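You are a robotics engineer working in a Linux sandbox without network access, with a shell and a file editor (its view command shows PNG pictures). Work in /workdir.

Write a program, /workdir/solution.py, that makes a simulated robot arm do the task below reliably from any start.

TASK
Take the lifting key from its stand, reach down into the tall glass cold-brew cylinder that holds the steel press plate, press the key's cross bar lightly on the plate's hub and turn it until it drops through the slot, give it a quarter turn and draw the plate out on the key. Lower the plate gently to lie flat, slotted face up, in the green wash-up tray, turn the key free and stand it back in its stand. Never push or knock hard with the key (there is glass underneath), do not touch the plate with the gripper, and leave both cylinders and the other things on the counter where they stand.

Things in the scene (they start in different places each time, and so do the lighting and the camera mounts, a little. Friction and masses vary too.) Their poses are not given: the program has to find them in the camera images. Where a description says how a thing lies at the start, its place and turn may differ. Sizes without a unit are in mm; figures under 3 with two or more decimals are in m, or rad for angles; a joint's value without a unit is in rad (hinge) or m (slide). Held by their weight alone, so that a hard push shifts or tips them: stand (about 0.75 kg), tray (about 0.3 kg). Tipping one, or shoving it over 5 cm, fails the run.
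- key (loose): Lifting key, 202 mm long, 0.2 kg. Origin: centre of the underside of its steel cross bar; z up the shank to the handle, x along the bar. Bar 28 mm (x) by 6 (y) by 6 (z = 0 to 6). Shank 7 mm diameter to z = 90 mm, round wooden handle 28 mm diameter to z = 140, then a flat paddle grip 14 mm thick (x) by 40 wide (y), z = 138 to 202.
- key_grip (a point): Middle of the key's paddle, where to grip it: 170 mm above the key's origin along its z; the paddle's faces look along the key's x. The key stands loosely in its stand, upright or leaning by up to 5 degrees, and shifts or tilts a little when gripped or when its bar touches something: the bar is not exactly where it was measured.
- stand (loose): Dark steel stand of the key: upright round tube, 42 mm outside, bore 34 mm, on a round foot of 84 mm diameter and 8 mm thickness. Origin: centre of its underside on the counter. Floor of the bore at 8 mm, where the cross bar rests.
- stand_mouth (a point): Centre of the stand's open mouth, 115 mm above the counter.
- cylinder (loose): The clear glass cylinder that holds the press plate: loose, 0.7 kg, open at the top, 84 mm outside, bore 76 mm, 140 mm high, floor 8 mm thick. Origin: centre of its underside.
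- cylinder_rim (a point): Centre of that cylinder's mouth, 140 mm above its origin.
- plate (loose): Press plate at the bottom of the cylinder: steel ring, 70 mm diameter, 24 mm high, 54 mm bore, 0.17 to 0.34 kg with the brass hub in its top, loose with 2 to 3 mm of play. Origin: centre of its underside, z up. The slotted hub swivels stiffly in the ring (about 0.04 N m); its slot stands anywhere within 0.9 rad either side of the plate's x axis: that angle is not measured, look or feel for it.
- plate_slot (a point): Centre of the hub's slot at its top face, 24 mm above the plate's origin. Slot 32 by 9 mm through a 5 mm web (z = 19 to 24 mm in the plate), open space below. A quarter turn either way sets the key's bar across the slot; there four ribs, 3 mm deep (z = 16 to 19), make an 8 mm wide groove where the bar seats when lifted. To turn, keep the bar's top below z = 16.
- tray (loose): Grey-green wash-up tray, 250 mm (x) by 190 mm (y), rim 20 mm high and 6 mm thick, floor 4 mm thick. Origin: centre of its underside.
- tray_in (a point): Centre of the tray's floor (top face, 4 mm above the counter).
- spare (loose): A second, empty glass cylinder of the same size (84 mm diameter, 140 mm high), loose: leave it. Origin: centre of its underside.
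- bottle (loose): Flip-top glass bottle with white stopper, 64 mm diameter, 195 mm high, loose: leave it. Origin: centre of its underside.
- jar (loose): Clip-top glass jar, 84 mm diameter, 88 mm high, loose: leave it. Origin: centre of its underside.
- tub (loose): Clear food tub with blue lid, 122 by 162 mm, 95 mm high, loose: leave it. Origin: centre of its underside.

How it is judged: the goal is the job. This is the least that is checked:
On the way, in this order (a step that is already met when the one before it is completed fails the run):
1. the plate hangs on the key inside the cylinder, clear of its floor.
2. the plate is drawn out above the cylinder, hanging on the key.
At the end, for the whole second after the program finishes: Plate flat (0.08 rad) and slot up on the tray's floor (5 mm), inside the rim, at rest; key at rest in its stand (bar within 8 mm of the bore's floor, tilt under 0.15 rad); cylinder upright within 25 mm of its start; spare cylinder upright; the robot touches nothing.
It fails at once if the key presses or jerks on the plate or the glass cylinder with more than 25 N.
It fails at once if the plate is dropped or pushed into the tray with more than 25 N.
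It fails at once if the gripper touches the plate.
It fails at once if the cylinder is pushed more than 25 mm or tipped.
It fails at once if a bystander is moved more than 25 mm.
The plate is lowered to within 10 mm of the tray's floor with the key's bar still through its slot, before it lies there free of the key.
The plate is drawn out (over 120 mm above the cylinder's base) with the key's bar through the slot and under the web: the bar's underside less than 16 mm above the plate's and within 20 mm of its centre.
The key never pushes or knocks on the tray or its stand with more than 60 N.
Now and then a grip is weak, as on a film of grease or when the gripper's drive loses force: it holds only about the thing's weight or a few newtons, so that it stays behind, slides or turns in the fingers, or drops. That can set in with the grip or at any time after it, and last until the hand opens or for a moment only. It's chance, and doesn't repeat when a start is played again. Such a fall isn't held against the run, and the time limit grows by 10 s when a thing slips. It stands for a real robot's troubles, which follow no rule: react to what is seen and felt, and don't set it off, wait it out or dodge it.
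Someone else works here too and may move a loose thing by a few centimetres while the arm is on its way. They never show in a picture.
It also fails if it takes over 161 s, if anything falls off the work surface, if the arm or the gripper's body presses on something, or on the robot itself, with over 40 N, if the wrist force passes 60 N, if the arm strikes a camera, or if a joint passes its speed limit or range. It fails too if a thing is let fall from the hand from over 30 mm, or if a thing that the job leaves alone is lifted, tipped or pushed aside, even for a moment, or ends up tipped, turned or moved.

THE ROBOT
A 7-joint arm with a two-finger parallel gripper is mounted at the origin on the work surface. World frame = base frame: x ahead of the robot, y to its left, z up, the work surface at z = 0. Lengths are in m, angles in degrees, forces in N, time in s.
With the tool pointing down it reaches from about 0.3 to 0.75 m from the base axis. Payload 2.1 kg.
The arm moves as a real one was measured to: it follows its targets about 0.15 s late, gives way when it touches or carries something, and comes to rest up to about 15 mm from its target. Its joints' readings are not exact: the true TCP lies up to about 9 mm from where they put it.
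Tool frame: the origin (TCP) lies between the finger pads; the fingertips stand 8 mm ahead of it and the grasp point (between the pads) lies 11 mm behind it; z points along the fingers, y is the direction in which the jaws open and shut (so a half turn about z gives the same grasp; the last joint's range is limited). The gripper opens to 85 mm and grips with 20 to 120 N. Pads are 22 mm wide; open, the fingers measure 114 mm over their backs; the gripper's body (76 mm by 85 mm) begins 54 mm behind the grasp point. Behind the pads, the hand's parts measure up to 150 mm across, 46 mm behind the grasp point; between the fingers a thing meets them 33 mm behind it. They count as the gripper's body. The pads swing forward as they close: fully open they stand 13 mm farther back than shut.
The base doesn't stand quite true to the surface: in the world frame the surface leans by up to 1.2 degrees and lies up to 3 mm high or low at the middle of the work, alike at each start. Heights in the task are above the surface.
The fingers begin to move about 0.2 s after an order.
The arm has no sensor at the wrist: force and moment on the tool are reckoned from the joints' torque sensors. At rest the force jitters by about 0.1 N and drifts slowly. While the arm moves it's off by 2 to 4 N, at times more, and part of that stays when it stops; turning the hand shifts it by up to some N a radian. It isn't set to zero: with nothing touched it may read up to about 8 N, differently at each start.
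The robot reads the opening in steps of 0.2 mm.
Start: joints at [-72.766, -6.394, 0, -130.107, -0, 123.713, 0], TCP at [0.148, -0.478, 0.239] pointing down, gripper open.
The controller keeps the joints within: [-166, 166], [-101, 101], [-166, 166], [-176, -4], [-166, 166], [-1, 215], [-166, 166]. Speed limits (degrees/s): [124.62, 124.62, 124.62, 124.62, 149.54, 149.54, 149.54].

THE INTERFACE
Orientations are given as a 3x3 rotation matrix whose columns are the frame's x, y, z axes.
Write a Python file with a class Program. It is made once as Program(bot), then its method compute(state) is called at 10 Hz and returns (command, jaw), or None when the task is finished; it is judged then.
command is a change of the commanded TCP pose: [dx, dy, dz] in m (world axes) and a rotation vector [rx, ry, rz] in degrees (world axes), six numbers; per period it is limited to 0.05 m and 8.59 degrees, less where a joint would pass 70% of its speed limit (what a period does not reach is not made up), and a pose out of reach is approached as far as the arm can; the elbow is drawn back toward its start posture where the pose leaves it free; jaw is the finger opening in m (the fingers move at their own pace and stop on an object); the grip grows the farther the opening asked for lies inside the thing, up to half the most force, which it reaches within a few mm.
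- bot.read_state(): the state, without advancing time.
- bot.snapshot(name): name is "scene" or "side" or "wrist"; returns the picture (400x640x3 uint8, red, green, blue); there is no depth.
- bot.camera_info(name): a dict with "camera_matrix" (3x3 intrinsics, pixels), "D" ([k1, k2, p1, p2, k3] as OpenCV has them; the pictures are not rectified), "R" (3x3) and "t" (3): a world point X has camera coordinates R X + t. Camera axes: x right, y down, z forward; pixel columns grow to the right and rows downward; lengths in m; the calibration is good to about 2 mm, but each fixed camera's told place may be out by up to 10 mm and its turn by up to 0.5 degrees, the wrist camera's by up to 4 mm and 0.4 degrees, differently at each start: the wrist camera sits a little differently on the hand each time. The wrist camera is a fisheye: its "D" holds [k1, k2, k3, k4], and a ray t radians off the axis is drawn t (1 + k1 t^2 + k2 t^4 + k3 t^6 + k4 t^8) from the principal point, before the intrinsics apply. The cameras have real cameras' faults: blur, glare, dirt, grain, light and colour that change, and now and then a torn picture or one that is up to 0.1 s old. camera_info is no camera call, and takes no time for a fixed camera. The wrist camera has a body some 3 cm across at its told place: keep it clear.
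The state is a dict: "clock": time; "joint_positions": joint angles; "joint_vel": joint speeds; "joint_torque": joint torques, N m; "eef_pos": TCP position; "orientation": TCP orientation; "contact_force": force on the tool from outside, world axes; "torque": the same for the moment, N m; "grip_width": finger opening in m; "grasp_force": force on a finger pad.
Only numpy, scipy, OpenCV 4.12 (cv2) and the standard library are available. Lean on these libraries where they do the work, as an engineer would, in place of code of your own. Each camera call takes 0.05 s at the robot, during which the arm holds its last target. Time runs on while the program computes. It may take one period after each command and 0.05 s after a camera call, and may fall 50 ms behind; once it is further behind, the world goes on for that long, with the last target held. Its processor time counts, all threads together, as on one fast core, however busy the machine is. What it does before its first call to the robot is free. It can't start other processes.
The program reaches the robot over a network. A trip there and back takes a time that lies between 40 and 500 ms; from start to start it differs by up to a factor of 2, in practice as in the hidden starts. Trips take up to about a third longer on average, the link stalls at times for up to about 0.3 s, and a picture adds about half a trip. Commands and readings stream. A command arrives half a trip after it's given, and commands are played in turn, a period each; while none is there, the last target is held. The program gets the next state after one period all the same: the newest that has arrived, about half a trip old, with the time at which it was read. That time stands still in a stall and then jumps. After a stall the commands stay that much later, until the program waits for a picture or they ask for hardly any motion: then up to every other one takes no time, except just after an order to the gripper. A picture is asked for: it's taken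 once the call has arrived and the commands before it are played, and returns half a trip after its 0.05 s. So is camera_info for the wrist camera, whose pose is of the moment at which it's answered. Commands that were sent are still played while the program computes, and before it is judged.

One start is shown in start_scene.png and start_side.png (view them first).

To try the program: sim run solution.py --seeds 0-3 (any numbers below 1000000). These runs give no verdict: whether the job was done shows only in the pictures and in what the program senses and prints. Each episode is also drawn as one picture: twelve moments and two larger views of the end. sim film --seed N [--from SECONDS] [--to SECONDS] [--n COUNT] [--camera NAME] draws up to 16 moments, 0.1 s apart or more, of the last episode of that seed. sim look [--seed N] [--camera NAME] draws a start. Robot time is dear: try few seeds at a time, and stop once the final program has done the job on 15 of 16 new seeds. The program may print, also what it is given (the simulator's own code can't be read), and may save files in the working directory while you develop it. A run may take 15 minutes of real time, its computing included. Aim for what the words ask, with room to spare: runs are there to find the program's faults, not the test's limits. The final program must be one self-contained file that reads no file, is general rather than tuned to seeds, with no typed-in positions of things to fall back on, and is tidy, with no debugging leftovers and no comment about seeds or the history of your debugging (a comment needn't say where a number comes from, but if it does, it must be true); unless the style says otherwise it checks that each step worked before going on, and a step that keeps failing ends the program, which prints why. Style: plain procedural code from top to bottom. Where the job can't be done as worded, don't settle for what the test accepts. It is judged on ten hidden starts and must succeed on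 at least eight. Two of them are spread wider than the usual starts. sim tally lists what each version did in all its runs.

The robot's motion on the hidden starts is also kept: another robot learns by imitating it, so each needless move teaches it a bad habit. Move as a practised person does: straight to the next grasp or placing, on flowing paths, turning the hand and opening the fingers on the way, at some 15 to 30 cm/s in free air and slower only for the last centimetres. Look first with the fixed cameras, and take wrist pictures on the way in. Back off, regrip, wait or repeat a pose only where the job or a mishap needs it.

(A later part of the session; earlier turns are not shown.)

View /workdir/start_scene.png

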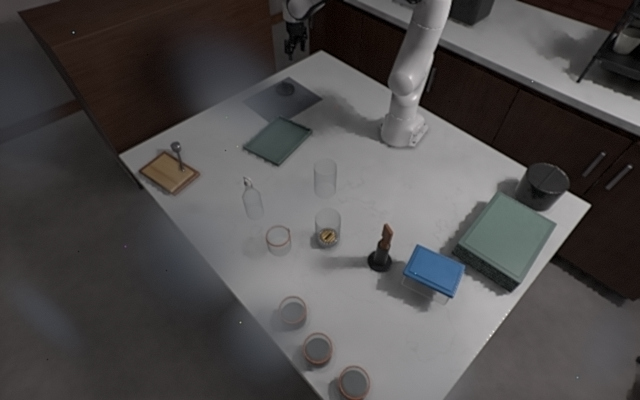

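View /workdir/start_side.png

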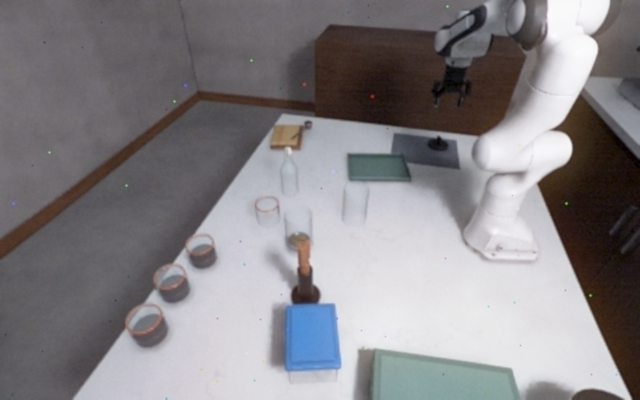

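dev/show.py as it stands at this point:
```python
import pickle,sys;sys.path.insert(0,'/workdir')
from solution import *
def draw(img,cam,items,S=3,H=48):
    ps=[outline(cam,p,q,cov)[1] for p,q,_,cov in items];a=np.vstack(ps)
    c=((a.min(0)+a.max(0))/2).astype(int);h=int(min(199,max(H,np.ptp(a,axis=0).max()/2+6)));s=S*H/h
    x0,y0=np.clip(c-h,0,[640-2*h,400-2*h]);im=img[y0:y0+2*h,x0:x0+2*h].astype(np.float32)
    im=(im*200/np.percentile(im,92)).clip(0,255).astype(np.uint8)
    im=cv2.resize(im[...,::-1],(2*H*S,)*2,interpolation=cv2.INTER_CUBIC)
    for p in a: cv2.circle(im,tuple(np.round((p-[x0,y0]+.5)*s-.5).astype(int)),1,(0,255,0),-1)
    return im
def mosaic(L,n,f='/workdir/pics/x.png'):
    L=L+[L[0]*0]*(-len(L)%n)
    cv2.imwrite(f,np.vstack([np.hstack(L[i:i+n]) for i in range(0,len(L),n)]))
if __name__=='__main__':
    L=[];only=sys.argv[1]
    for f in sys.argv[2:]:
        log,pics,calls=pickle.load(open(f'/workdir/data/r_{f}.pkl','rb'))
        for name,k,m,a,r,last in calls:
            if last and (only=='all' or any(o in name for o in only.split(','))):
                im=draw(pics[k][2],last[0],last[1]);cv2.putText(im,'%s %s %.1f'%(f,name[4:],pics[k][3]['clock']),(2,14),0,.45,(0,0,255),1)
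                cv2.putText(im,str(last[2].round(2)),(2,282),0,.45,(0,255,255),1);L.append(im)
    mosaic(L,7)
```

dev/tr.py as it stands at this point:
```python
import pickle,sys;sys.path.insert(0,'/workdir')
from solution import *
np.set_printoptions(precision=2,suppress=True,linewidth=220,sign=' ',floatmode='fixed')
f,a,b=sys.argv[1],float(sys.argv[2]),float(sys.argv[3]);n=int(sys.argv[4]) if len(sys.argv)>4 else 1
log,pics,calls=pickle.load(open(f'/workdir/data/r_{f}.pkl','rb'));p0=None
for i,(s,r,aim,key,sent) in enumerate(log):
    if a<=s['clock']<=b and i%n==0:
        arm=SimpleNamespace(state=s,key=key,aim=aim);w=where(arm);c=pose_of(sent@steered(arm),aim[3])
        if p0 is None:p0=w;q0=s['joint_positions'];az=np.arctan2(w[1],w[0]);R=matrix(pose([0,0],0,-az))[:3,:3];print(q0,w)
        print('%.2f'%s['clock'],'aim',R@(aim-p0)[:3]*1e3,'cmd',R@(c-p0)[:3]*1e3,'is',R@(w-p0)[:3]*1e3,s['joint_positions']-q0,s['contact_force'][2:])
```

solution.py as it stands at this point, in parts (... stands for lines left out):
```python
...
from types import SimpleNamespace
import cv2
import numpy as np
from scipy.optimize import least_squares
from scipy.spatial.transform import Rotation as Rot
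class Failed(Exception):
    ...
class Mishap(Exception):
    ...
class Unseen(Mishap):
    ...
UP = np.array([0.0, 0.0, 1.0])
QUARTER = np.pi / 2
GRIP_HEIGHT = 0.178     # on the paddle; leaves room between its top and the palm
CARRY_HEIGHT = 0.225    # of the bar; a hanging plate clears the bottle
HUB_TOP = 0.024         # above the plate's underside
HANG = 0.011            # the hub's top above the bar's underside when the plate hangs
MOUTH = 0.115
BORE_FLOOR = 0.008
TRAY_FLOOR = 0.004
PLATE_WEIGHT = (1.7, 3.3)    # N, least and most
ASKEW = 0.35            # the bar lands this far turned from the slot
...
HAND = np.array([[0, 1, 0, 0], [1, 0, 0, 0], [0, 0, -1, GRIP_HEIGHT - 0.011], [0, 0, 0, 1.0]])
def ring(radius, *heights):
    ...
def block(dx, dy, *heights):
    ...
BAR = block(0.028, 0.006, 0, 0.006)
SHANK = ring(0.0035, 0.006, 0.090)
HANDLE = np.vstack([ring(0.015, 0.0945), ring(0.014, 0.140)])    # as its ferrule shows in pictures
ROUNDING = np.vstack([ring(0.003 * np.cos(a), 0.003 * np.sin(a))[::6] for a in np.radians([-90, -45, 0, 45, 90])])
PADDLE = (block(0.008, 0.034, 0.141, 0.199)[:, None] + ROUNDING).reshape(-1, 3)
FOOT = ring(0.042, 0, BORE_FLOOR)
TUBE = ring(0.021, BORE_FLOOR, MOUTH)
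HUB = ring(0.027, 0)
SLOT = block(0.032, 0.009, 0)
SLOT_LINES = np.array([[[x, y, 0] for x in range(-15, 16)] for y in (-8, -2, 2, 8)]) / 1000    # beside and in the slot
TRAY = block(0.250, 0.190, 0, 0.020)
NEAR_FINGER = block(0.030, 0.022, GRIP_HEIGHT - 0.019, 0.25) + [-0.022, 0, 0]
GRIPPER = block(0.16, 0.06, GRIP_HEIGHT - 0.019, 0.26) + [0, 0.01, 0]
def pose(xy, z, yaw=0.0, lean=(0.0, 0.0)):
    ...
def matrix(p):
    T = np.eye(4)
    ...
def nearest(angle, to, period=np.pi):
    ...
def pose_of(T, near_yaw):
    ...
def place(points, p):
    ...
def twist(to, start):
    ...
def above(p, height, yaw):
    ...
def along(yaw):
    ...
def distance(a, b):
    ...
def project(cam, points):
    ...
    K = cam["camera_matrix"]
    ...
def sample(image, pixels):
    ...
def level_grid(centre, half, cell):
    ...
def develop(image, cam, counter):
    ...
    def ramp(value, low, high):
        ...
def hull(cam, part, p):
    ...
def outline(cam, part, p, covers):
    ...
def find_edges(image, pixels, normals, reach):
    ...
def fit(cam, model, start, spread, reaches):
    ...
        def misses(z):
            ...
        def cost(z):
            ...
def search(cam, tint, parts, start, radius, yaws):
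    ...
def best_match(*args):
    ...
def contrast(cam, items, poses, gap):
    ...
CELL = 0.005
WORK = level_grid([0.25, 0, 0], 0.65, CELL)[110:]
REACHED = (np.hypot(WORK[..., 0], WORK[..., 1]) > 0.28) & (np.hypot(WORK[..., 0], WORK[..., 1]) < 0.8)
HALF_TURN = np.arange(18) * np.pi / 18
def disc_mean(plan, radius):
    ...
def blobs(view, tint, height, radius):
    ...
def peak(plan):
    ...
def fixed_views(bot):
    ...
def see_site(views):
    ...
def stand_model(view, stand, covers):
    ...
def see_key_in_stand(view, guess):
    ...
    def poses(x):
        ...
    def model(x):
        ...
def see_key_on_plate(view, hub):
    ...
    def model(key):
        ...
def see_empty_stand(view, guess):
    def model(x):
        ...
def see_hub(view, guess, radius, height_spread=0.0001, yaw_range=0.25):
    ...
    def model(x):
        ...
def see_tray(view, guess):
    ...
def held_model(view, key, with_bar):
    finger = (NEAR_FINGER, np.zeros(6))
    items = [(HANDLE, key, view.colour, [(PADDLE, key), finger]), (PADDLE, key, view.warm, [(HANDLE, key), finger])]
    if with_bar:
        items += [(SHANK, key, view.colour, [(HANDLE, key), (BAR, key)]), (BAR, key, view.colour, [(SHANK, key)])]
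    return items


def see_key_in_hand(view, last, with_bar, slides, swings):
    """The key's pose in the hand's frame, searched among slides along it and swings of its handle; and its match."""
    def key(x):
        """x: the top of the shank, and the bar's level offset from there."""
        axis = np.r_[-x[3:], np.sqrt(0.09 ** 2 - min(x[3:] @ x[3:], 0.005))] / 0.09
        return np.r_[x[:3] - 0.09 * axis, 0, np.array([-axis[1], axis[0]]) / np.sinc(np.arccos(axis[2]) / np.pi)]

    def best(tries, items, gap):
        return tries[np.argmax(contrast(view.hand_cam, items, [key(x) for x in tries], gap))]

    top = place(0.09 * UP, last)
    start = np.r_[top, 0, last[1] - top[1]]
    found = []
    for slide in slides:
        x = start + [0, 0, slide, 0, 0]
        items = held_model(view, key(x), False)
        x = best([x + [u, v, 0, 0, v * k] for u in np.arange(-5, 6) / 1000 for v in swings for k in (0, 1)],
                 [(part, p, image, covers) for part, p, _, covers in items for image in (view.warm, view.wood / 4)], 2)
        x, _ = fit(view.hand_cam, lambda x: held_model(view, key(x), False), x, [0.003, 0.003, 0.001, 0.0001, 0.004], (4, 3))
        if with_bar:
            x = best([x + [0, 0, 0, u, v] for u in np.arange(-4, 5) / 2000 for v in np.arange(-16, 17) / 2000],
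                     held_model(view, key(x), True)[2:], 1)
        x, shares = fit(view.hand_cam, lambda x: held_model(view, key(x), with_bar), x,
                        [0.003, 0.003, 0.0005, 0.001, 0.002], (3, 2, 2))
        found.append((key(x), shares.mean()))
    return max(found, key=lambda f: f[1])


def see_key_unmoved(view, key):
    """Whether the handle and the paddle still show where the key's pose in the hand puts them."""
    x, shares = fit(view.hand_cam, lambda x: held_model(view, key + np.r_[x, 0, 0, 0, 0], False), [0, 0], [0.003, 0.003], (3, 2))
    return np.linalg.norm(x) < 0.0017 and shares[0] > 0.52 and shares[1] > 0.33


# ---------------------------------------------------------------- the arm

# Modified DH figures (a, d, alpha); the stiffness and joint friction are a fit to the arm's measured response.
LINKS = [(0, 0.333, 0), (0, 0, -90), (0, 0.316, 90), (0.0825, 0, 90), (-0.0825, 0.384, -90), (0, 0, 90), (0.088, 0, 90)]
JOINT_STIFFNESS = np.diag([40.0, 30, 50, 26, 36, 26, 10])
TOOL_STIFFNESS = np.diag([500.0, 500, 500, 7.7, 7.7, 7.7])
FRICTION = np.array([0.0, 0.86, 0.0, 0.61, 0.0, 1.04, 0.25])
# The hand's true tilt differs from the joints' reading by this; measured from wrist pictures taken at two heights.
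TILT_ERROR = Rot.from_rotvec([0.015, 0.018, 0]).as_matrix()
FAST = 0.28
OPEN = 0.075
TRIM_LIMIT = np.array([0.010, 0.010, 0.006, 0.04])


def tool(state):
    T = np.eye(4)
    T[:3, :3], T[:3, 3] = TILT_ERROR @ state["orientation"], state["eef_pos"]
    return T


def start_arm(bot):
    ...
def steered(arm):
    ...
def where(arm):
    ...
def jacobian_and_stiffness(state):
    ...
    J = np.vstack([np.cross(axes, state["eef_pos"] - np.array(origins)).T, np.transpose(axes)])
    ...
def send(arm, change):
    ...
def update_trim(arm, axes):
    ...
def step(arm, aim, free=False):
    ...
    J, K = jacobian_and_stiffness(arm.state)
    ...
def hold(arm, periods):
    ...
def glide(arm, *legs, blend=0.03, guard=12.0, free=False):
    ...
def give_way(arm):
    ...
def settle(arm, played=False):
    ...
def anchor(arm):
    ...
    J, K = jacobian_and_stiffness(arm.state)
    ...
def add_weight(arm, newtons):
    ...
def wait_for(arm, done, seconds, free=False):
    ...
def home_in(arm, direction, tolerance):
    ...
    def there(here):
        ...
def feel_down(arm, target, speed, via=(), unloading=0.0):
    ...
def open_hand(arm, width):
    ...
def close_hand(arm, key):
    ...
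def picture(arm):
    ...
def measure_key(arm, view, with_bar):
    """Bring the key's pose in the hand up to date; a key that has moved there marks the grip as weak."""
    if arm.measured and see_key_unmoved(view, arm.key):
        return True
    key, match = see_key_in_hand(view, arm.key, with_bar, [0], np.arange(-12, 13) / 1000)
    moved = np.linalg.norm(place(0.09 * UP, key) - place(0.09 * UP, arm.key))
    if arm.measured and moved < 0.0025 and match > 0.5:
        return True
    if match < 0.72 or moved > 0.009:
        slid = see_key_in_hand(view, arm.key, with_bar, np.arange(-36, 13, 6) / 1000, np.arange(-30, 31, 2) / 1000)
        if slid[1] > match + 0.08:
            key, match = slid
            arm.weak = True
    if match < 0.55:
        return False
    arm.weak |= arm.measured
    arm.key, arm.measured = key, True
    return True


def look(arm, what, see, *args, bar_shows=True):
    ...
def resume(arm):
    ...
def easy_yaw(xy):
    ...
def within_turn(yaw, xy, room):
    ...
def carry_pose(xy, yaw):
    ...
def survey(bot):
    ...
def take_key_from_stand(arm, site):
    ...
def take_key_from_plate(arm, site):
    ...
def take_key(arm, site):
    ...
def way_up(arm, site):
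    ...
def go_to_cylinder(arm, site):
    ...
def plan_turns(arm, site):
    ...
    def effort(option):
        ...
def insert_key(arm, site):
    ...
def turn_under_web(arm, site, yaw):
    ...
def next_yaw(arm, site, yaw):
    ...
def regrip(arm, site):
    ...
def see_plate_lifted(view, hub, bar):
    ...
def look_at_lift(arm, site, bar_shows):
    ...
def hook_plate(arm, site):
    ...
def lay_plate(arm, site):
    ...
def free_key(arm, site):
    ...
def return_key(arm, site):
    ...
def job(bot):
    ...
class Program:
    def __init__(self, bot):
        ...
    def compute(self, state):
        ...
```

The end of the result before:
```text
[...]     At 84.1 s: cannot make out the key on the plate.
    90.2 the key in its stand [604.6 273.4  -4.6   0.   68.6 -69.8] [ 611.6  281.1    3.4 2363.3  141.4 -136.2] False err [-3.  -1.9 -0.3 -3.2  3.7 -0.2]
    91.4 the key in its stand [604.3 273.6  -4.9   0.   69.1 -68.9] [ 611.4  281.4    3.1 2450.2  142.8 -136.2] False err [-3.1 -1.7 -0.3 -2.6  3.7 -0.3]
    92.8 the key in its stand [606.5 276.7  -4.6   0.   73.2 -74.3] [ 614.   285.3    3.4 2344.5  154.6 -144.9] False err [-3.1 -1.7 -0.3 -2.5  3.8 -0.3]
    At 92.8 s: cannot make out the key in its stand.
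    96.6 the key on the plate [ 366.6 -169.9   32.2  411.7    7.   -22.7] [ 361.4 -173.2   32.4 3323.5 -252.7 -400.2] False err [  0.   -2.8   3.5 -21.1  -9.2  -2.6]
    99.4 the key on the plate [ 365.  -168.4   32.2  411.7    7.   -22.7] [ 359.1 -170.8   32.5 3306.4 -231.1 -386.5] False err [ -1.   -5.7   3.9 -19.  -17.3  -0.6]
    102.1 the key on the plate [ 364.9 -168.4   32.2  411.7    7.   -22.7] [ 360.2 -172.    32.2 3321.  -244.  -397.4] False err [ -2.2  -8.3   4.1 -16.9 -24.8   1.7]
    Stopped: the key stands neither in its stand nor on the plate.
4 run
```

```bash
cd /workdir && cat > dev/ins.py <<'E'
import sys;sys.path.insert(0,'/workdir/dev')
from show import *
exec(open('/workdir/dev/re.txt').read())
L=[]
for spec in sys.argv[1:]:
    f,*ts=spec.split(',');ts=[float(t) for t in ts]
    log=pickle.load(open(f'/workdir/data/r_{f}.pkl','rb'))[0];done=set()
    for name,v,a,r in views(f):
        if name=='see_hub' and any(abs(v.t-t)<.35 for t in ts) and v.t not in done:
            done.add(v.t)
            key=v.covers[1][1];hub=r[0]
            c=project(v.cam,hub[:3]).astype(int);h=40;S=6
            im=v.raw[c[1]-h:c[1]+h,c[0]-h:c[0]+h].astype(np.float32);im=(im*200/np.percentile(im,92)).clip(0,255).astype(np.uint8)
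            im=cv2.resize(im[...,::-1],None,fx=S,fy=S,interpolation=cv2.INTER_CUBIC);im0=im.copy()
            for part,p,col in((BAR,key,(0,0,255)),(SLOT,hub,(0,255,0)),(HUB,hub,(0,255,0)),(SHANK,key,(255,0,0))):
                cv2.polylines(im,[np.round((hull(v.cam,part,p)[1]-c+h+.5)*S-.5).astype(np.int32)],True,col,1)
            cv2.putText(im0,'%s %.1f'%(f,v.t),(2,14),0,.5,(0,0,255),1)
            L.append(np.vstack([im0,im]))
mosaic(L,4)
E
OMP_NUM_THREADS=1 python3 dev/ins.py 26698,19.9,25.7,36,42.1
```

View /workdir/pics/x.png

```text
Traceback (most recent call last):
  File "/workdir/dev/ins.py", line 8, in <module>
    for name,v,a,r in views(f):
                      ~~~~~^^^
  File "<string>", line 6, in views
KeyError: 'covers'
```

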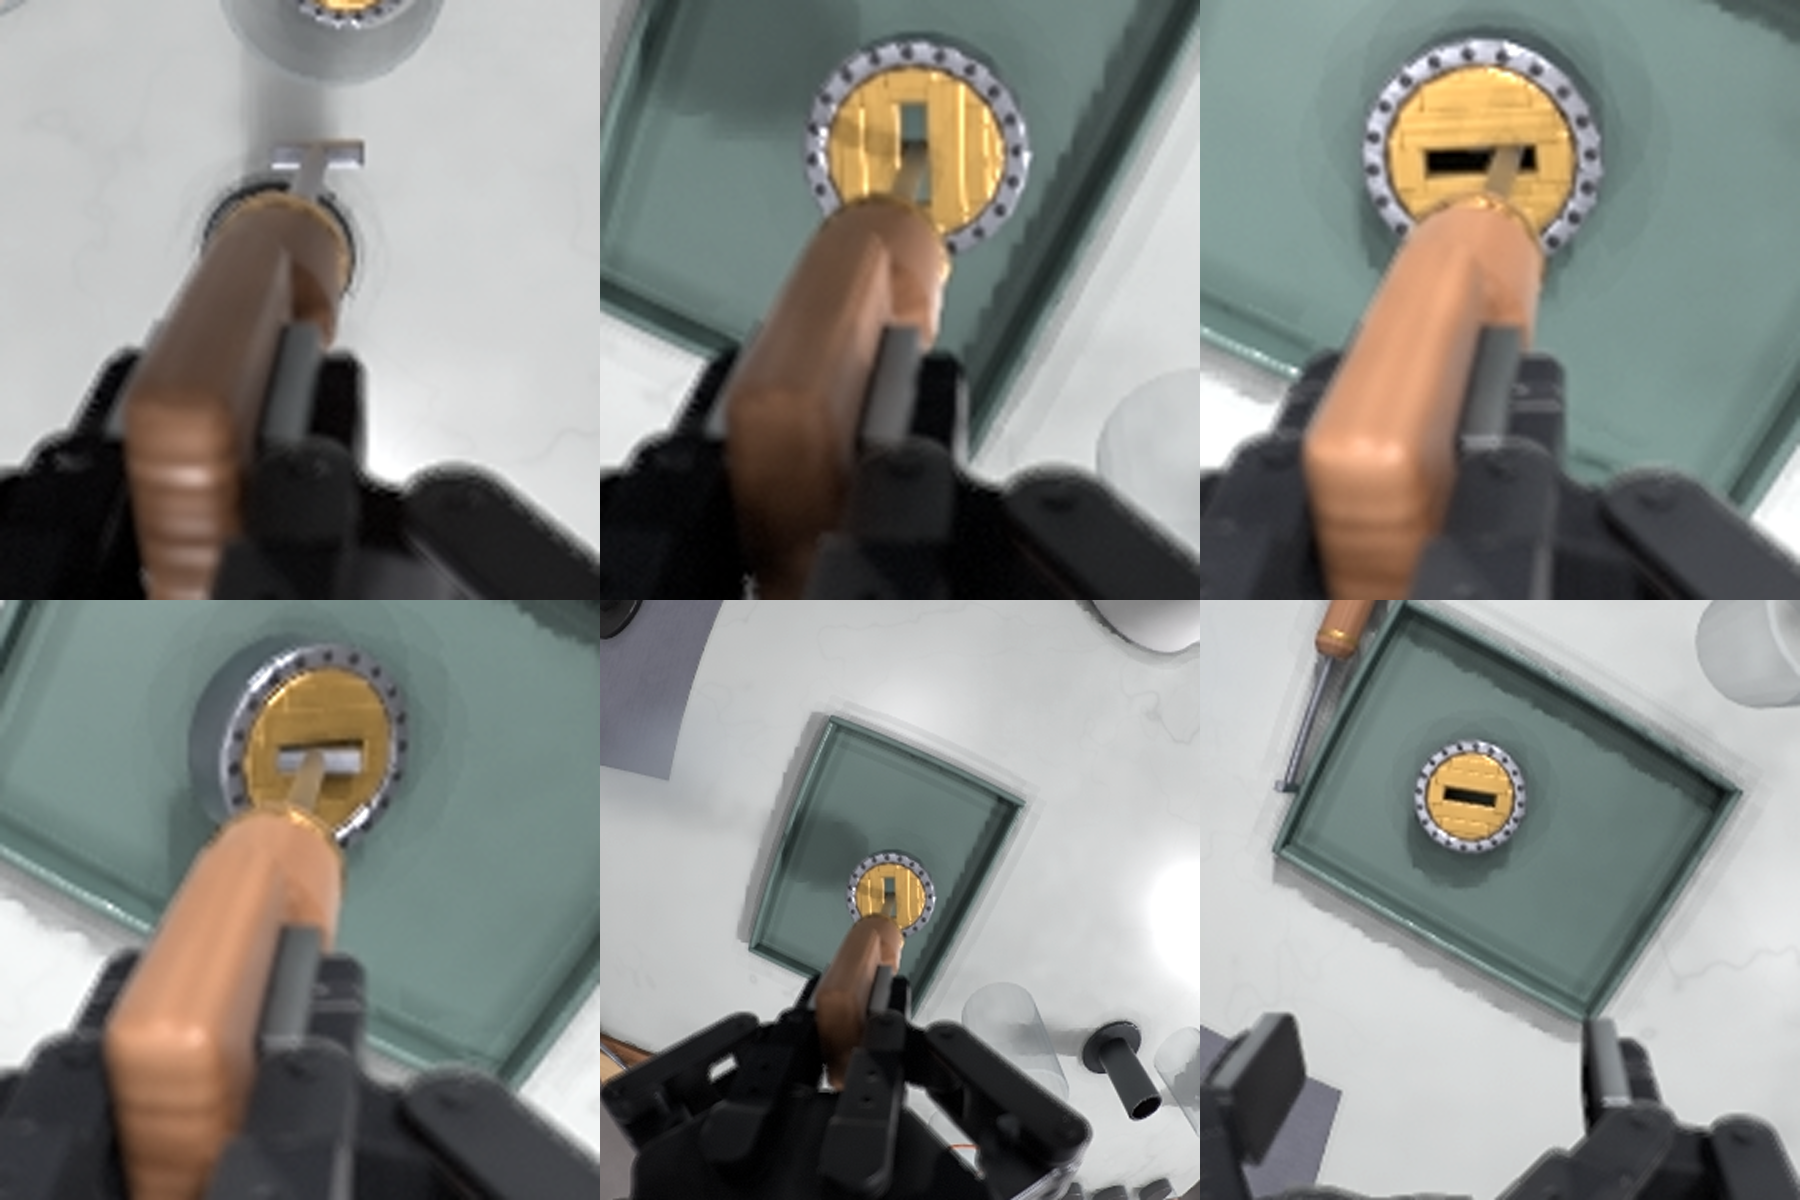

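```bash
cd /workdir && sed -i "s/setattr(v,x,m\[x\])/setattr(v,x,m.get(x))/" dev/re.txt && OMP_NUM_THREADS=1 python3 dev/ins.py 26698,19.9,25.7,36,42.1
```

View /workdir/pics/x.png

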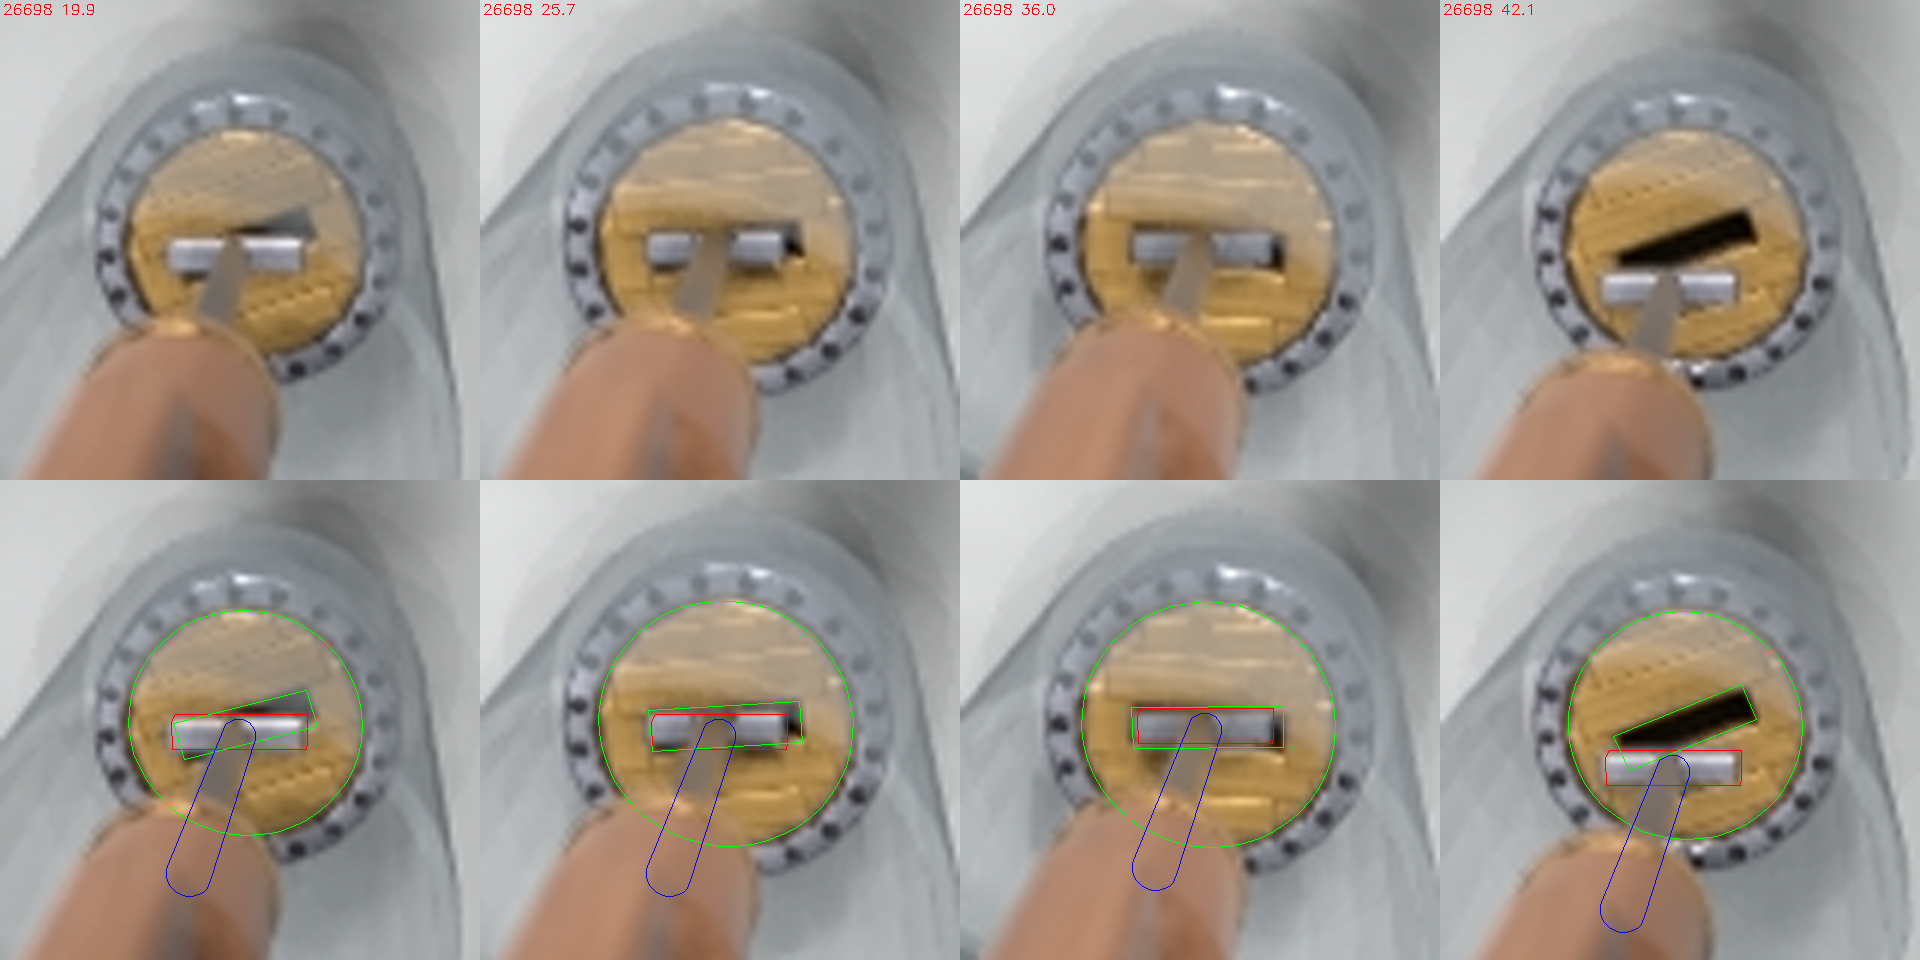

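```bash
cd /workdir && cat > dev/t1.py <<'E'
import sys,time;sys.path.insert(0,'/workdir/dev')
from show import *
exec(open('/workdir/dev/re.txt').read())
np.set_printoptions(precision=2,suppress=True,linewidth=200)
for f in sys.argv[1:]:
    print(f);last=None
    for name,v,a,r in views(f):
        if name=='see_key_unmoved':
            key=a[0];t=time.time()
            tries=[key+[0,y,z,0,0,0] for y in np.arange(-3,4)/1000 for z in np.arange(-14,15,2)/1000]
            items=held_model(v,key,False)
            c=contrast(v.hand_cam,[(p,q,im,cv) for p,q,_,cv in items for im in (v.warm,v.wood/4)],tries,1.5)
            b=tries[np.argmax(c)]-key
            x,sh=fit(v.hand_cam,lambda x:held_model(v,key+np.r_[0,x,0,0,0],False),b[1:3],[.003,.005],(3,2))
            x0,sh0=fit(v.hand_cam,lambda x:held_model(v,key+np.r_[0,x,0,0,0],False),[0,0],[.003,.005],(4,3,2))
            xb,shb=fit(v.hand_cam,lambda x:held_model(v,key+np.r_[x,0,0,0,0],True)[2:],[0,0],[.002,.002],(3,2))
            print('  %.1f'%v.t,r,b[1:3]*1000,x*1000,sh,'|',x0*1000,sh0,'| bar',xb*1000,shb,'%.2f'%(time.time()-t))
E
OMP_NUM_THREADS=1 python3 dev/t1.py 26696 26693 26695 26698 21256 21258 21261
```

```text
26696
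  17.1 True [ 1. -2.] [-0.04  0.41] [0.91 0.44] | [-0.13  1.  ] [0.96 0.45] | bar [-0.94 -0.86] [1. 1.] 0.16
  24.6 True [ 0. -2.] [ 0.4  -0.28] [0.74 0.73] | [0.48 0.02] [0.7  0.67] | bar [-0.46  0.88] [0.58 0.48] 0.08
  31.3 True [ 0. -2.] [-0.04 -0.45] [0.57 0.71] | [-0.02 -0.27] [0.57 0.73] | bar [-1.79 -0.07] [0.4  0.34] 0.12
  36.6 True [1. 0.] [ 0.45 -0.96] [0.93 0.64] | [ 0.43 -0.96] [0.91 0.62] | bar [-0.27 -0.89] [0.8  0.45] 0.09
  43.0 True [0. 2.] [-0.12 -1.03] [0.76 0.64] | [-0.1  -1.94] [0.72 0.8 ] | bar [1.02 3.24] [0.83 0.86] 0.09
  47.6 True [0. 0.] [ 0.14 -1.32] [0.83 0.67] | [ 0.13 -1.76] [0.67 0.7 ] | bar [-0.15 -1.  ] [1. 1.] 0.10
  52.6 True [0. 0.] [-0.02 -0.32] [1.   0.82] | [-0.01 -0.38] [1.   0.82] | bar [ 0.18 -0.29] [1.  0.9] 0.10
26693
  17.1 True [0. 0.] [-0.61  0.29] [0.69 0.66] | [-0.73  0.29] [0.6  0.64] | bar [-0.6  -0.28] [1. 1.] 0.10
  23.2 True [0. 0.] [-0.83 -0.74] [0.5  0.58] | [-0.94 -0.85] [0.51 0.58] | bar [-0.54  0.09] [1.   0.93] 0.08
  26.6 True [0. 0.] [-0.86 -0.61] [0.48 0.58] | [-1.07 -0.78] [0.44 0.59] | bar [-0.51  0.03] [1.   0.86] 0.08
  31.4 True [0. 0.] [-0.91  0.74] [0.65 0.96] | [-1.02  0.77] [0.56 0.96] | bar [-0.21 -0.88] [1.   0.57] 0.09
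  37.0 True [0. 0.] [-0.86  0.69] [0.72 0.96] | [-0.94  0.71] [0.74 0.96] | bar [-0.41 -0.51] [1.   0.43] 0.10
  42.3 False [0. 0.] [-1.56  0.34] [0.42 0.96] | [-1.69  0.32] [0.44 0.96] | bar [-0.25  0.06] [0.5  0.46] 0.10
  48.4 True [1. 0.] [-0.88  0.1 ] [0.64 0.63] | [-1.35 -0.02] [0.49 0.6 ] | bar [-1.29 -2.48] [1.   0.36] 0.10
  52.9 True [1. 0.] [-0.59  0.41] [0.83 0.71] | [-1.55  0.38] [0.48 0.59] | bar [-0.9  -0.23] [1.   0.96] 0.09
  58.2 True [0. 0.] [-0.34  0.3 ] [1.   0.95] | [-0.4   0.34] [1.   0.95] | bar [ 0.4 -0.1] [0.6  0.89] 0.09
26695
  18.1 False [ 2. -4.] [ 0.68 -2.6 ] [0.87 0.47] | [ 0.33 -2.14] [0.9  0.51] | bar [-0.37  0.25] [0.92 0.97] 0.08
  25.0 True [ 0. -2.] [-0.78 -1.21] [0.66 1.  ] | [-0.68 -1.13] [0.66 1.  ] | bar [0.52 0.74] [0.77 0.62] 0.14
  30.2 True [ 0. -2.] [-1.07 -1.19] [0.59 1.  ] | [-1.12 -1.06] [0.59 1.  ] | bar [-0.4   0.68] [0.46 0.62] 0.08
  34.3 True [ 0. -2.] [-1.27 -1.02] [0.61 1.  ] | [-1.33 -0.97] [0.58 1.  ] | bar [-0.02  1.14] [0.46 0.48] 0.08
  40.2 False [ 2. -4.] [ 0.45 -2.42] [0.92 0.37] | [ 0.13 -1.73] [0.92 0.37] | bar [0.49 3.85] [0.93 0.76] 0.07
  45.1 False [ 3. -4.] [ 0.33 -1.9 ] [0.92 0.23] | [-0.38  0.76] [0.94 0.24] | bar [-0.07  0.23] [1.   0.79] 0.07
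  49.6 False [ 1. -2.] [ 0.68 -1.8 ] [1.   0.77] | [ 0.58 -1.65] [1.  0.8] | bar [-0.19  0.07] [0.58 0.72] 0.07
26698
  19.9 True [-1.  2.] [-0.87 -0.01] [0.49 1.  ] | [-0.86 -0.08] [0.5 1. ] | bar [0.86 0.69] [1. 1.] 0.10
  25.7 True [-1.  2.] [-0.93 -0.06] [0.54 1.  ] | [-0.89 -0.17] [0.57 1.  ] | bar [ 0.9  -0.76] [1.   0.96] 0.11
  29.3 True [-1.  2.] [-0.8  -0.22] [0.66 1.  ] | [-0.8  -0.33] [0.68 1.  ] | bar [ 1.04 -0.64] [1. 1.] 0.08
  32.7 True [-2.  2.] [-0.93 -0.15] [0.85 1.  ] | [-0.82 -0.3 ] [0.88 1.  ] | bar [ 0.82 -1.79] [1. 1.] 0.11
  36.0 True [-1.  2.] [-0.82 -0.14] [0.66 1.  ] | [-0.8  -0.28] [0.69 1.  ] | bar [0.85 0.65] [1. 1.] 0.13
  39.5 True [-1.  2.] [-0.62 -0.18] [0.61 1.  ] | [-0.55 -0.37] [0.61 1.  ] | bar [0.54 0.34] [0.88 0.68] 0.11
  42.1 True [-1.  4.] [-0.49  0.8 ] [0.71 1.  ] | [-0.59  0.47] [0.61 1.  ] | bar [ 0.73 -0.06] [1. 1.] 0.13
  49.1 True [-1.  2.] [-0.06  0.51] [0.57 0.72] | [0.05 0.38] [0.56 0.71] | bar [0.11 1.06] [0.89 0.5 ] 0.12
  54.6 True [-1.  2.] [-0.39  0.1 ] [0.51 0.72] | [-0.35 -0.02] [0.52 0.72] | bar [0.28 0.35] [0.5  0.46] 0.09
  58.7 True [ 1. -2.] [ 0.48 -0.97] [0.83 0.52] | [ 0.36 -0.82] [0.88 0.52] | bar [ 0.12 -1.14] [0.5  0.39] 0.08
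  65.0 True [-2. 10.] [-1.42  7.86] [0.71 0.85] | [-1.32  7.26] [0.71 0.86] | bar [-2.12  1.36] [0.11 0.46] 0.09
  70.3 False [-2. 10.] [-1.31  7.38] [0.29 0.85] | [-1.23  6.87] [0.24 0.86] | bar [1.1  2.88] [0.9  0.83] 0.06
21256
  17.2 True [0. 0.] [-0.34  1.87] [0.73 0.55] | [-0.35  1.9 ] [0.73 0.57] | bar [-0.03  0.18] [1.   0.97] 0.13
  25.0 True [-1.  0.] [-1.23 -0.93] [0.67 0.64] | [-0.76 -0.96] [0.73 0.52] | bar [-0.56 -1.1 ] [0.82 0.48] 0.08
  29.2 True [-1.  0.] [-1.04 -0.55] [0.64 0.58] | [-0.93 -0.67] [0.67 0.58] | bar [0.76 0.97] [1.   0.41] 0.11
  33.7 True [2. 0.] [ 0.6  -1.18] [0.82 0.37] | [ 0.6  -1.25] [0.84 0.35] | bar [ 0.49 -0.23] [0.73 0.24] 0.08
  40.9 True [-2.  2.] [-2.21  0.12] [0.4  0.78] | [-2.15 -0.17] [0.42 0.78] | bar [-0.49 -2.41] [1.   0.31] 0.08
  45.0 False [-1.  2.] [-1.31  0.34] [0.51 0.76] | [-1.25  0.17] [0.51 0.78] | bar [-0.18 -0.18] [1. 1.] 0.08
  49.7 True [0. 0.] [0.01 0.48] [1.   0.59] | [0.03 0.44] [1.   0.61] | bar [ 0.04 -0.02] [1.   0.97] 0.08
21258
  20.0 True [0. 2.] [-0.86  3.2 ] [0.98 0.57] | [-0.91  3.21] [0.98 0.59] | bar [-0.28 -0.16] [1. 1.] 0.09
  28.3 True [-1.  4.] [-3.21  4.65] [0.74 0.57] | [-3.29  3.79] [0.76 0.57] | bar [-0.32 -0.64] [0.93 0.48] 0.12
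  34.5 False [-3. -2.] [-4.02 -3.16] [0.79 0.57] | [-3.95 -3.14] [0.8  0.57] | bar [-0.17 -1.86] [0.77 0.45] 0.10
  52.0 True [ 2. -2.] [ 0.2  -1.14] [0.69 0.59] | [ 0.1 -0.9] [0.67 0.55] | bar [-0.89 -0.07] [0.5  0.93] 0.08
  57.0 True [ 3. -2.] [ 0.61 -1.03] [0.94 0.63] | [ 0.44 -0.77] [0.9  0.63] | bar [-0.52 -1.68] [0.73 0.79] 0.08
  65.1 True [0. 2.] [0.02 0.95] [0.62 1.  ] | [0.03 0.85] [0.6 1. ] | bar [0.47 2.95] [0.83 0.72] 0.07
  70.1 True [0. 2.] [0.42 0.92] [0.77 1.  ] | [0.49 0.74] [0.77 1.  ] | bar [-0.56 -1.99] [1.   0.97] 0.07
  75.6 True [0. 2.] [-0.26  1.6 ] [1. 1.] | [-0.25  1.51] [1. 1.] | bar [0.17 0.56] [1.   0.55] 0.07
21261
  16.7 True [ 1. -2.] [-0.01 -0.18] [0.93 0.28] | [-0.32  0.69] [0.93 0.32] | bar [-0.53  0.16] [0.8  0.93] 0.07
  24.7 True [-2.  0.] [-2.1  1.4] [0.44 0.62] | [-1.68  1.73] [0.48 0.62] | bar [-0.27 -1.26] [0.5  0.55] 0.07
  30.5 True [-1.  0.] [-1.62  1.5 ] [0.57 0.65] | [-1.27  1.65] [0.69 0.59] | bar [-0.16  0.2 ] [0.7  0.59] 0.13
  32.8 True [-2.  0.] [-2.15  1.19] [0.42 0.65] | [-1.46  1.6 ] [0.62 0.65] | bar [-0.73 -1.81] [0.5  0.55] 0.08
  38.3 True [-2.  0.] [-2.01  1.11] [0.6  0.78] | [-1.85  1.29] [0.67 0.76] | bar [0.36 0.71] [0.9  0.21] 0.08
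  43.0 True [0. 2.] [-1.19  1.62] [0.9  0.89] | [-1.37  1.58] [0.88 0.83] | bar [0.34 1.32] [0.8  0.24] 0.08
  50.2 False [ 3. -2.] [ 0.13 -1.25] [0.73 0.72] | [-2.04 -0.59] [0.53 0.59] | bar [-0.98 -1.86] [0.9  0.34] 0.09
  54.1 True [ 2. -2.] [-0.32 -0.44] [0.83 0.64] | [-0.67  0.41] [0.86 0.45] | bar [-0.31 -0.23] [1.   0.97] 0.11
  59.0 True [0. 0.] [-0.28  1.02] [0.98 0.68] | [-0.3   1.06] [0.98 0.7 ] | bar [0.11 0.09] [0.5  0.79] 0.07
```

```bash
cd /workdir && cp dev/src.py dev/src_v4.py && cat > dev/p1.py <<'E'
import re
s=open('/workdir/dev/src.py').read()
def rep(a,b,n=1):
    global s
    assert s.count(a)>=1,a
    s=s.replace(a,b) if n==0 else s.replace(a,b,n)
def func(name,new):
    global s
    m=re.search(r'^def %s\(.*?(?=\n\n\n)'%name,s,re.S|re.M);assert m,name
    s=s[:m.start()]+new.strip('\n')+s[m.end():]
func('see_key_in_hand','''
def see_key_in_hand(view, last, with_bar, slides, swings, play):
    """The key's pose in the hand's frame, and its match.

    It is searched among slides along the key, swings of its handle and, by up to play, across the pads."""
    def key(x):
        """x: the top of the shank, and the bar's level offset from there."""
        axis = np.r_[-x[3:], np.sqrt(0.09 ** 2 - min(x[3:] @ x[3:], 0.005))] / 0.09
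        return np.r_[x[:3] - 0.09 * axis, 0, np.array([-axis[1], axis[0]]) / np.sinc(np.arccos(axis[2]) / np.pi)]

    def best(tries, items, gap):
        return tries[np.argmax(contrast(view.hand_cam, items, [key(x) for x in tries], gap))]

    top = place(0.09 * UP, last)
    start = np.r_[top, last[:2] - top[:2]]
    spread = [0.0003 + play / 2, 0.003, 0.003 if len(slides) > 1 else 0.0007]
    found = []
    for slide in slides:
        x = start + [0, 0, slide, 0, 0]
        items = held_model(view, key(x), False)
        x = best([x + [u, v, 0, 0, v * k] for u in np.arange(-play, play + 0.0005, 0.001) for v in swings for k in (0, 1)],
                 [(part, p, image, covers) for part, p, _, covers in items for image in (view.warm, view.wood / 4)], 2)
        x, _ = fit(view.hand_cam, lambda x: held_model(view, key(x), False), x, spread + [0.0001, 0.004], (4, 3))
        if with_bar:
            x = best([x + [0, 0, 0, u, v] for u in np.arange(-4, 5) / 2000 for v in np.arange(-16, 17) / 2000],
                     held_model(view, key(x), True)[2:], 1)
        x, shares = fit(view.hand_cam, lambda x: held_model(view, key(x), with_bar), x, spread + [0.001, 0.002], (3, 2, 2))
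        found.append((key(x), shares.mean()))
    return max(found, key=lambda f: f[1])
''')
func('see_key_unmoved','''
def see_key_unmoved(view, key):
    """Whether the handle and the paddle still show where the key's pose in the hand puts them."""
    def shifted(x):
        return key + np.r_[0, x, 0, 0, 0]

    tries = [[y, z] for y in np.arange(-3, 4) / 1000 for z in np.arange(-14, 15, 2) / 1000]
    items = [(part, p, image, covers) for part, p, _, covers in held_model(view, key, False) for image in (view.warm, view.wood / 4)]
    x = tries[np.argmax(contrast(view.hand_cam, items, [shifted(x) for x in tries], 1.5))]
    x, shares = fit(view.hand_cam, lambda x: held_model(view, shifted(x), False), x, [0.003, 0.005], (3, 2))
    return np.all(np.abs(x) < [0.003, 0.004]) and shares.mean() > 0.48


def see_bar(view, key):
    """The key's pose in the hand's frame, swung a little about the paddle to fit its bar; and the bar's match."""
    def swung(x):
        return key + np.r_[x, 0, 0, x[1] / 0.15, -x[0] / 0.15]

    x, shares = fit(view.hand_cam, lambda x: held_model(view, swung(x), True)[2:], [0, 0], [0.002, 0.002], (3, 2))
    return swung(x), shares[1]
''')
open('/workdir/dev/src.py','w').write(s)
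E
python3 dev/p1.py && grep -v '^ *note(' dev/src.py > solution.py && cat > dev/t2.py <<'E'
import sys,time;sys.path.insert(0,'/workdir/dev')
from show import *
exec(open('/workdir/dev/re.txt').read())
np.set_printoptions(precision=1,suppress=True,linewidth=200)
for f in sys.argv[1:]:
    for name,v,a,r in views(f):
        if name=='see_key_in_hand':
            t=time.time()
            k,m=see_key_in_hand(v,a[0],True,[0],np.arange(-12,13)/1000,.005)
            t1=time.time()
            print(f,k*1000,'%.2f'%m,'%.2f'%(t1-t))
            for z in (-.012,-.006,0,.006,.012):
                k,m=see_key_in_hand(v,a[0]+[0,0,z,0,0,0],True,[0],np.arange(-12,13)/1000,.005)
                x,sh=fit(v.hand_cam,lambda x:held_model(v,k+np.r_[x[:3],0,x[3:]],True),np.zeros(5),[.004,.004,.01,.02,.007],(4,3,2))
                print('    ',z,k*1000,'%.2f'%m,x*1000,'%.2f'%sh.mean())
            break
E
for f in "26696 26693 26695" "26698 21256 21258" "21261 15662 15659"; do OMP_NUM_THREADS=1 python3 dev/t2.py $f > /tmp/o_${f:0:5} & done; wait; cat /tmp/o_2*; grep -o "upsets.*" dev/runs.log
```

```text
21261 [ 0.   9.2 -0.2  0.  28.4  6.5] 0.92 0.24
     -0.012 [  0.   12.1 -10.9   0.   18.9  23.7] 0.91 [-0.1 -0.9  3.5  3.5 -4.9] 0.95
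     -0.006 [ 0.  10.5 -4.8  0.  23.4 14.9] 0.98 [ 0.1 -0.2  0.9  0.8 -2.6] 0.96
     0 [ 0.   9.2 -0.2  0.  28.4  6.5] 0.92 [ 0.2  0.9 -3.  -2.5  3.2] 0.94
     0.006 [-0.3  7.5  5.   0.  26.8  5. ] 0.78 [ 0.6  2.5 -7.9 -0.6  4.3] 0.95
     0.012 [-1.2  5.5 11.5  0.  26.3  9.5] 0.78 [  1.3   4.3 -13.9  -0.5   0.8] 0.95
15662 [-1.2  4.8  2.8  0.   1.5  3.7] 0.93 0.20
     -0.012 [-1.1  7.7 -8.5  0.  -8.9 15.9] 0.82 [-0.4 -2.3  8.   4.5 -5.8] 0.89
     -0.006 [-1.3  6.  -2.4  0.  -5.1 10.9] 0.88 [-0.1 -0.9  3.4  2.9 -3.3] 0.90
     0 [-1.2  4.8  2.8  0.   1.5  3.7] 0.93 [-0.   0.3 -1.1 -1.4  1.6] 0.93
     0.006 [-1.3  3.4  7.9  0.   5.8 -1.7] 0.88 [ 0.2  1.4 -5.3 -3.8  4.8] 0.93
     0.012 [-2.4  1.  14.6  0.  -0.9  2.2] 0.77 [  1.1   3.6 -11.3   1.4   1.8] 0.93
15659 [ 2.9  7.5  2.3  0.  11.   0.1] 0.82 0.29
     -0.012 [ 2.4  9.7 -8.4  0.  -6.9 19.6] 0.69 [-0.4 -1.2  4.8  5.1 -4. ] 0.75
     -0.006 [ 2.5  8.5 -2.3  0.   4.2  9.9] 0.84 [ 0.   0.  -0.   0.2 -0.1] 0.85
     0 [ 2.9  7.5  2.3  0.  11.   0.1] 0.82 [-0.1  0.9 -3.3 -1.9  5.2] 0.83
     0.006 [ 2.9  5.8  8.2  0.  13.2 -5.2] 0.72 [ 0.1  1.9 -6.5 -0.6  5.5] 0.82
     0.012 [ 2.   2.9 14.5  0.   1.8 -1. ] 0.70 [  0.9   4.5 -12.6   8.1   2.3] 0.82
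26696 [-1.9  0.8  0.7  0.  -3.9 13.2] 0.86 0.21
     -0.012 [ -2.1   3.2 -10.9   0.  -20.   30.4] 0.86 [-0.2 -1.2  5.6  7.4 -6.3] 0.86
     -0.006 [ -2.1   2.   -4.9   0.  -11.5  22.2] 0.87 [ 0.  -0.4  1.8  2.4 -2.7] 0.91
     0 [-1.9  0.8  0.7  0.  -3.9 13.2] 0.86 [ 0.1  0.5 -1.8 -1.5  1.7] 0.87
     0.006 [-2.1 -0.6  5.3  0.  -3.9 10.5] 0.75 [ 0.3  1.7 -5.7 -0.4  3. ] 0.86
     0.012 [-2.6 -2.5 10.8  0.  -7.2 10.8] 0.77 [  0.9   3.4 -10.9   2.6   2.6] 0.87
26693 [-0.7  7.2  0.6  0.  45.7 13.5] 0.94 0.16
     -0.012 [  0.9  10.7 -12.1   0.   26.5   0.2] 0.65 [-1.3 -3.6 13.1 17.7  8.1] 0.97
     -0.006 [-0.5  9.  -5.5  0.  44.  22.9] 0.85 [-0.4 -1.5  5.4  1.7 -7.2] 0.92
     0 [-0.7  7.2  0.6  0.  45.7 13.5] 0.94 [-0.  -0.2  1.   2.5 -2. ] 0.96
     0.006 [-0.5  5.8  5.3  0.  45.1  3.9] 0.87 [-0.1  0.9 -2.7  6.   4.5] 0.96
     0.012 [ 0.5  4.4 10.   0.  47.2 -8.6] 0.82 [-0.6  1.3 -4.2  0.2  9.5] 0.87
26695 [ -0.9   0.7  -0.6   0.  -20.   -2.3] 0.87 0.14
     -0.012 [ -1.    3.4 -11.3   0.  -28.4  12.5] 0.81 [-0.3 -1.8  6.8  4.1 -6.6] 0.90
     -0.006 [ -1.2   1.9  -5.2   0.  -24.8   5.8] 0.91 [ 0.  -0.6  2.5  1.9 -3.7] 0.89
     0 [ -0.9   0.7  -0.6   0.  -20.   -2.3] 0.87 [-0.   0.3 -1.4 -1.3  1.8] 0.89
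     0.006 [ -1.7  -1.    5.6   0.  -21.2   1.9] 0.81 [ 0.7  2.1 -7.7 -0.7 -1.4] 0.89
     0.012 [ -2.1  -2.6  11.4   0.  -19.9  -0.4] 0.81 [ 0.5  2.1 -7.7 -0.8  2.1] 0.80
26698 [ 1.7 10.3 -0.1  0.  41.5  7.7] 0.76 0.18
     -0.012 [  2.3  13.2 -11.7   0.   26.6  24.9] 0.75 [ -0.9  -2.3   9.    8.8 -10.9] 0.72
     -0.006 [ 2.  11.8 -5.8  0.  34.2 16.2] 0.77 [-1.  -1.6  5.7  7.8 -5.1] 0.65
     0 [ 1.7 10.3 -0.1  0.  41.5  7.7] 0.76 [-0.4 -0.4  1.4  3.9 -0.9] 0.69
     0.006 [ 0.9  8.3  6.1  0.  48.2  0.4] 0.74 [-0.1 -0.4  1.9  6.7 -2.8] 0.70
     0.012 [  1.4   7.   10.9   0.   50.7 -10. ] 0.68 [-0.1  0.2 -0.4  5.   1.5] 0.76
21256 [-1.2  5.2 -0.4  0.   2.3 -1.1] 0.83 0.18
     -0.012 [ -1.8   8.2 -11.7   0.   -4.6  19.4] 0.81 [-0.  -0.4  1.6  2.  -2.3] 0.85
     -0.006 [-1.5  6.7 -5.6  0.   1.1  8.5] 0.90 [ 0.1 -0.3  1.1  0.9 -2. ] 0.89
     0 [-1.2  5.2 -0.4  0.   2.3 -1.1] 0.83 [ 0.   0.2 -0.6  0.9  0.8] 0.82
     0.006 [ -0.7   3.8   4.9   0.    4.6 -11.8] 0.63 [-0.2  1.1 -3.5 -0.3  6.2] 0.83
     0.012 [ -0.4   2.   11.2   0.    6.7 -23. ] 0.53 [ 0.1  1.9 -6.6 -1.7  9.6] 0.64
21258 [ -0.5   5.2  -0.8   0.  -19.1  -7.6] 0.86 0.18
     -0.012 [ -0.7   8.2 -11.3   0.  -23.1   9.5] 0.97 [ 0.  -0.1  0.6  1.4 -1.2] 0.97
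     -0.006 [ -0.7   6.6  -5.9   0.  -21.1   2.9] 0.96 [ 0.1  0.2 -0.6  0.6  0. ] 0.98
     0 [ -0.5   5.2  -0.8   0.  -19.1  -7.6] 0.86 [ 0.1  1.1 -3.6 -0.7  5.1] 0.90
     0.006 [ -0.2   3.2   5.4   0.  -18.6 -19.1] 0.76 [ 0.   2.3 -7.1 -0.4 10.4] 0.87
     0.012 [ -0.8   1.4  11.5   0.  -13.3 -25.4] 0.73 [  0.9   3.2 -10.4  -5.2  10.7] 0.75
upsets: ['tray was moved 25 mm at 4.4 s']
upsets: ['tray was moved 19 mm at 36.3 s']
upsets: ['tray was moved 25 mm at 4.4 s']
upsets: ['tray was moved 16 mm at 43.9 s']
upsets: ['tray was moved 22 mm at 35.8 s']
```

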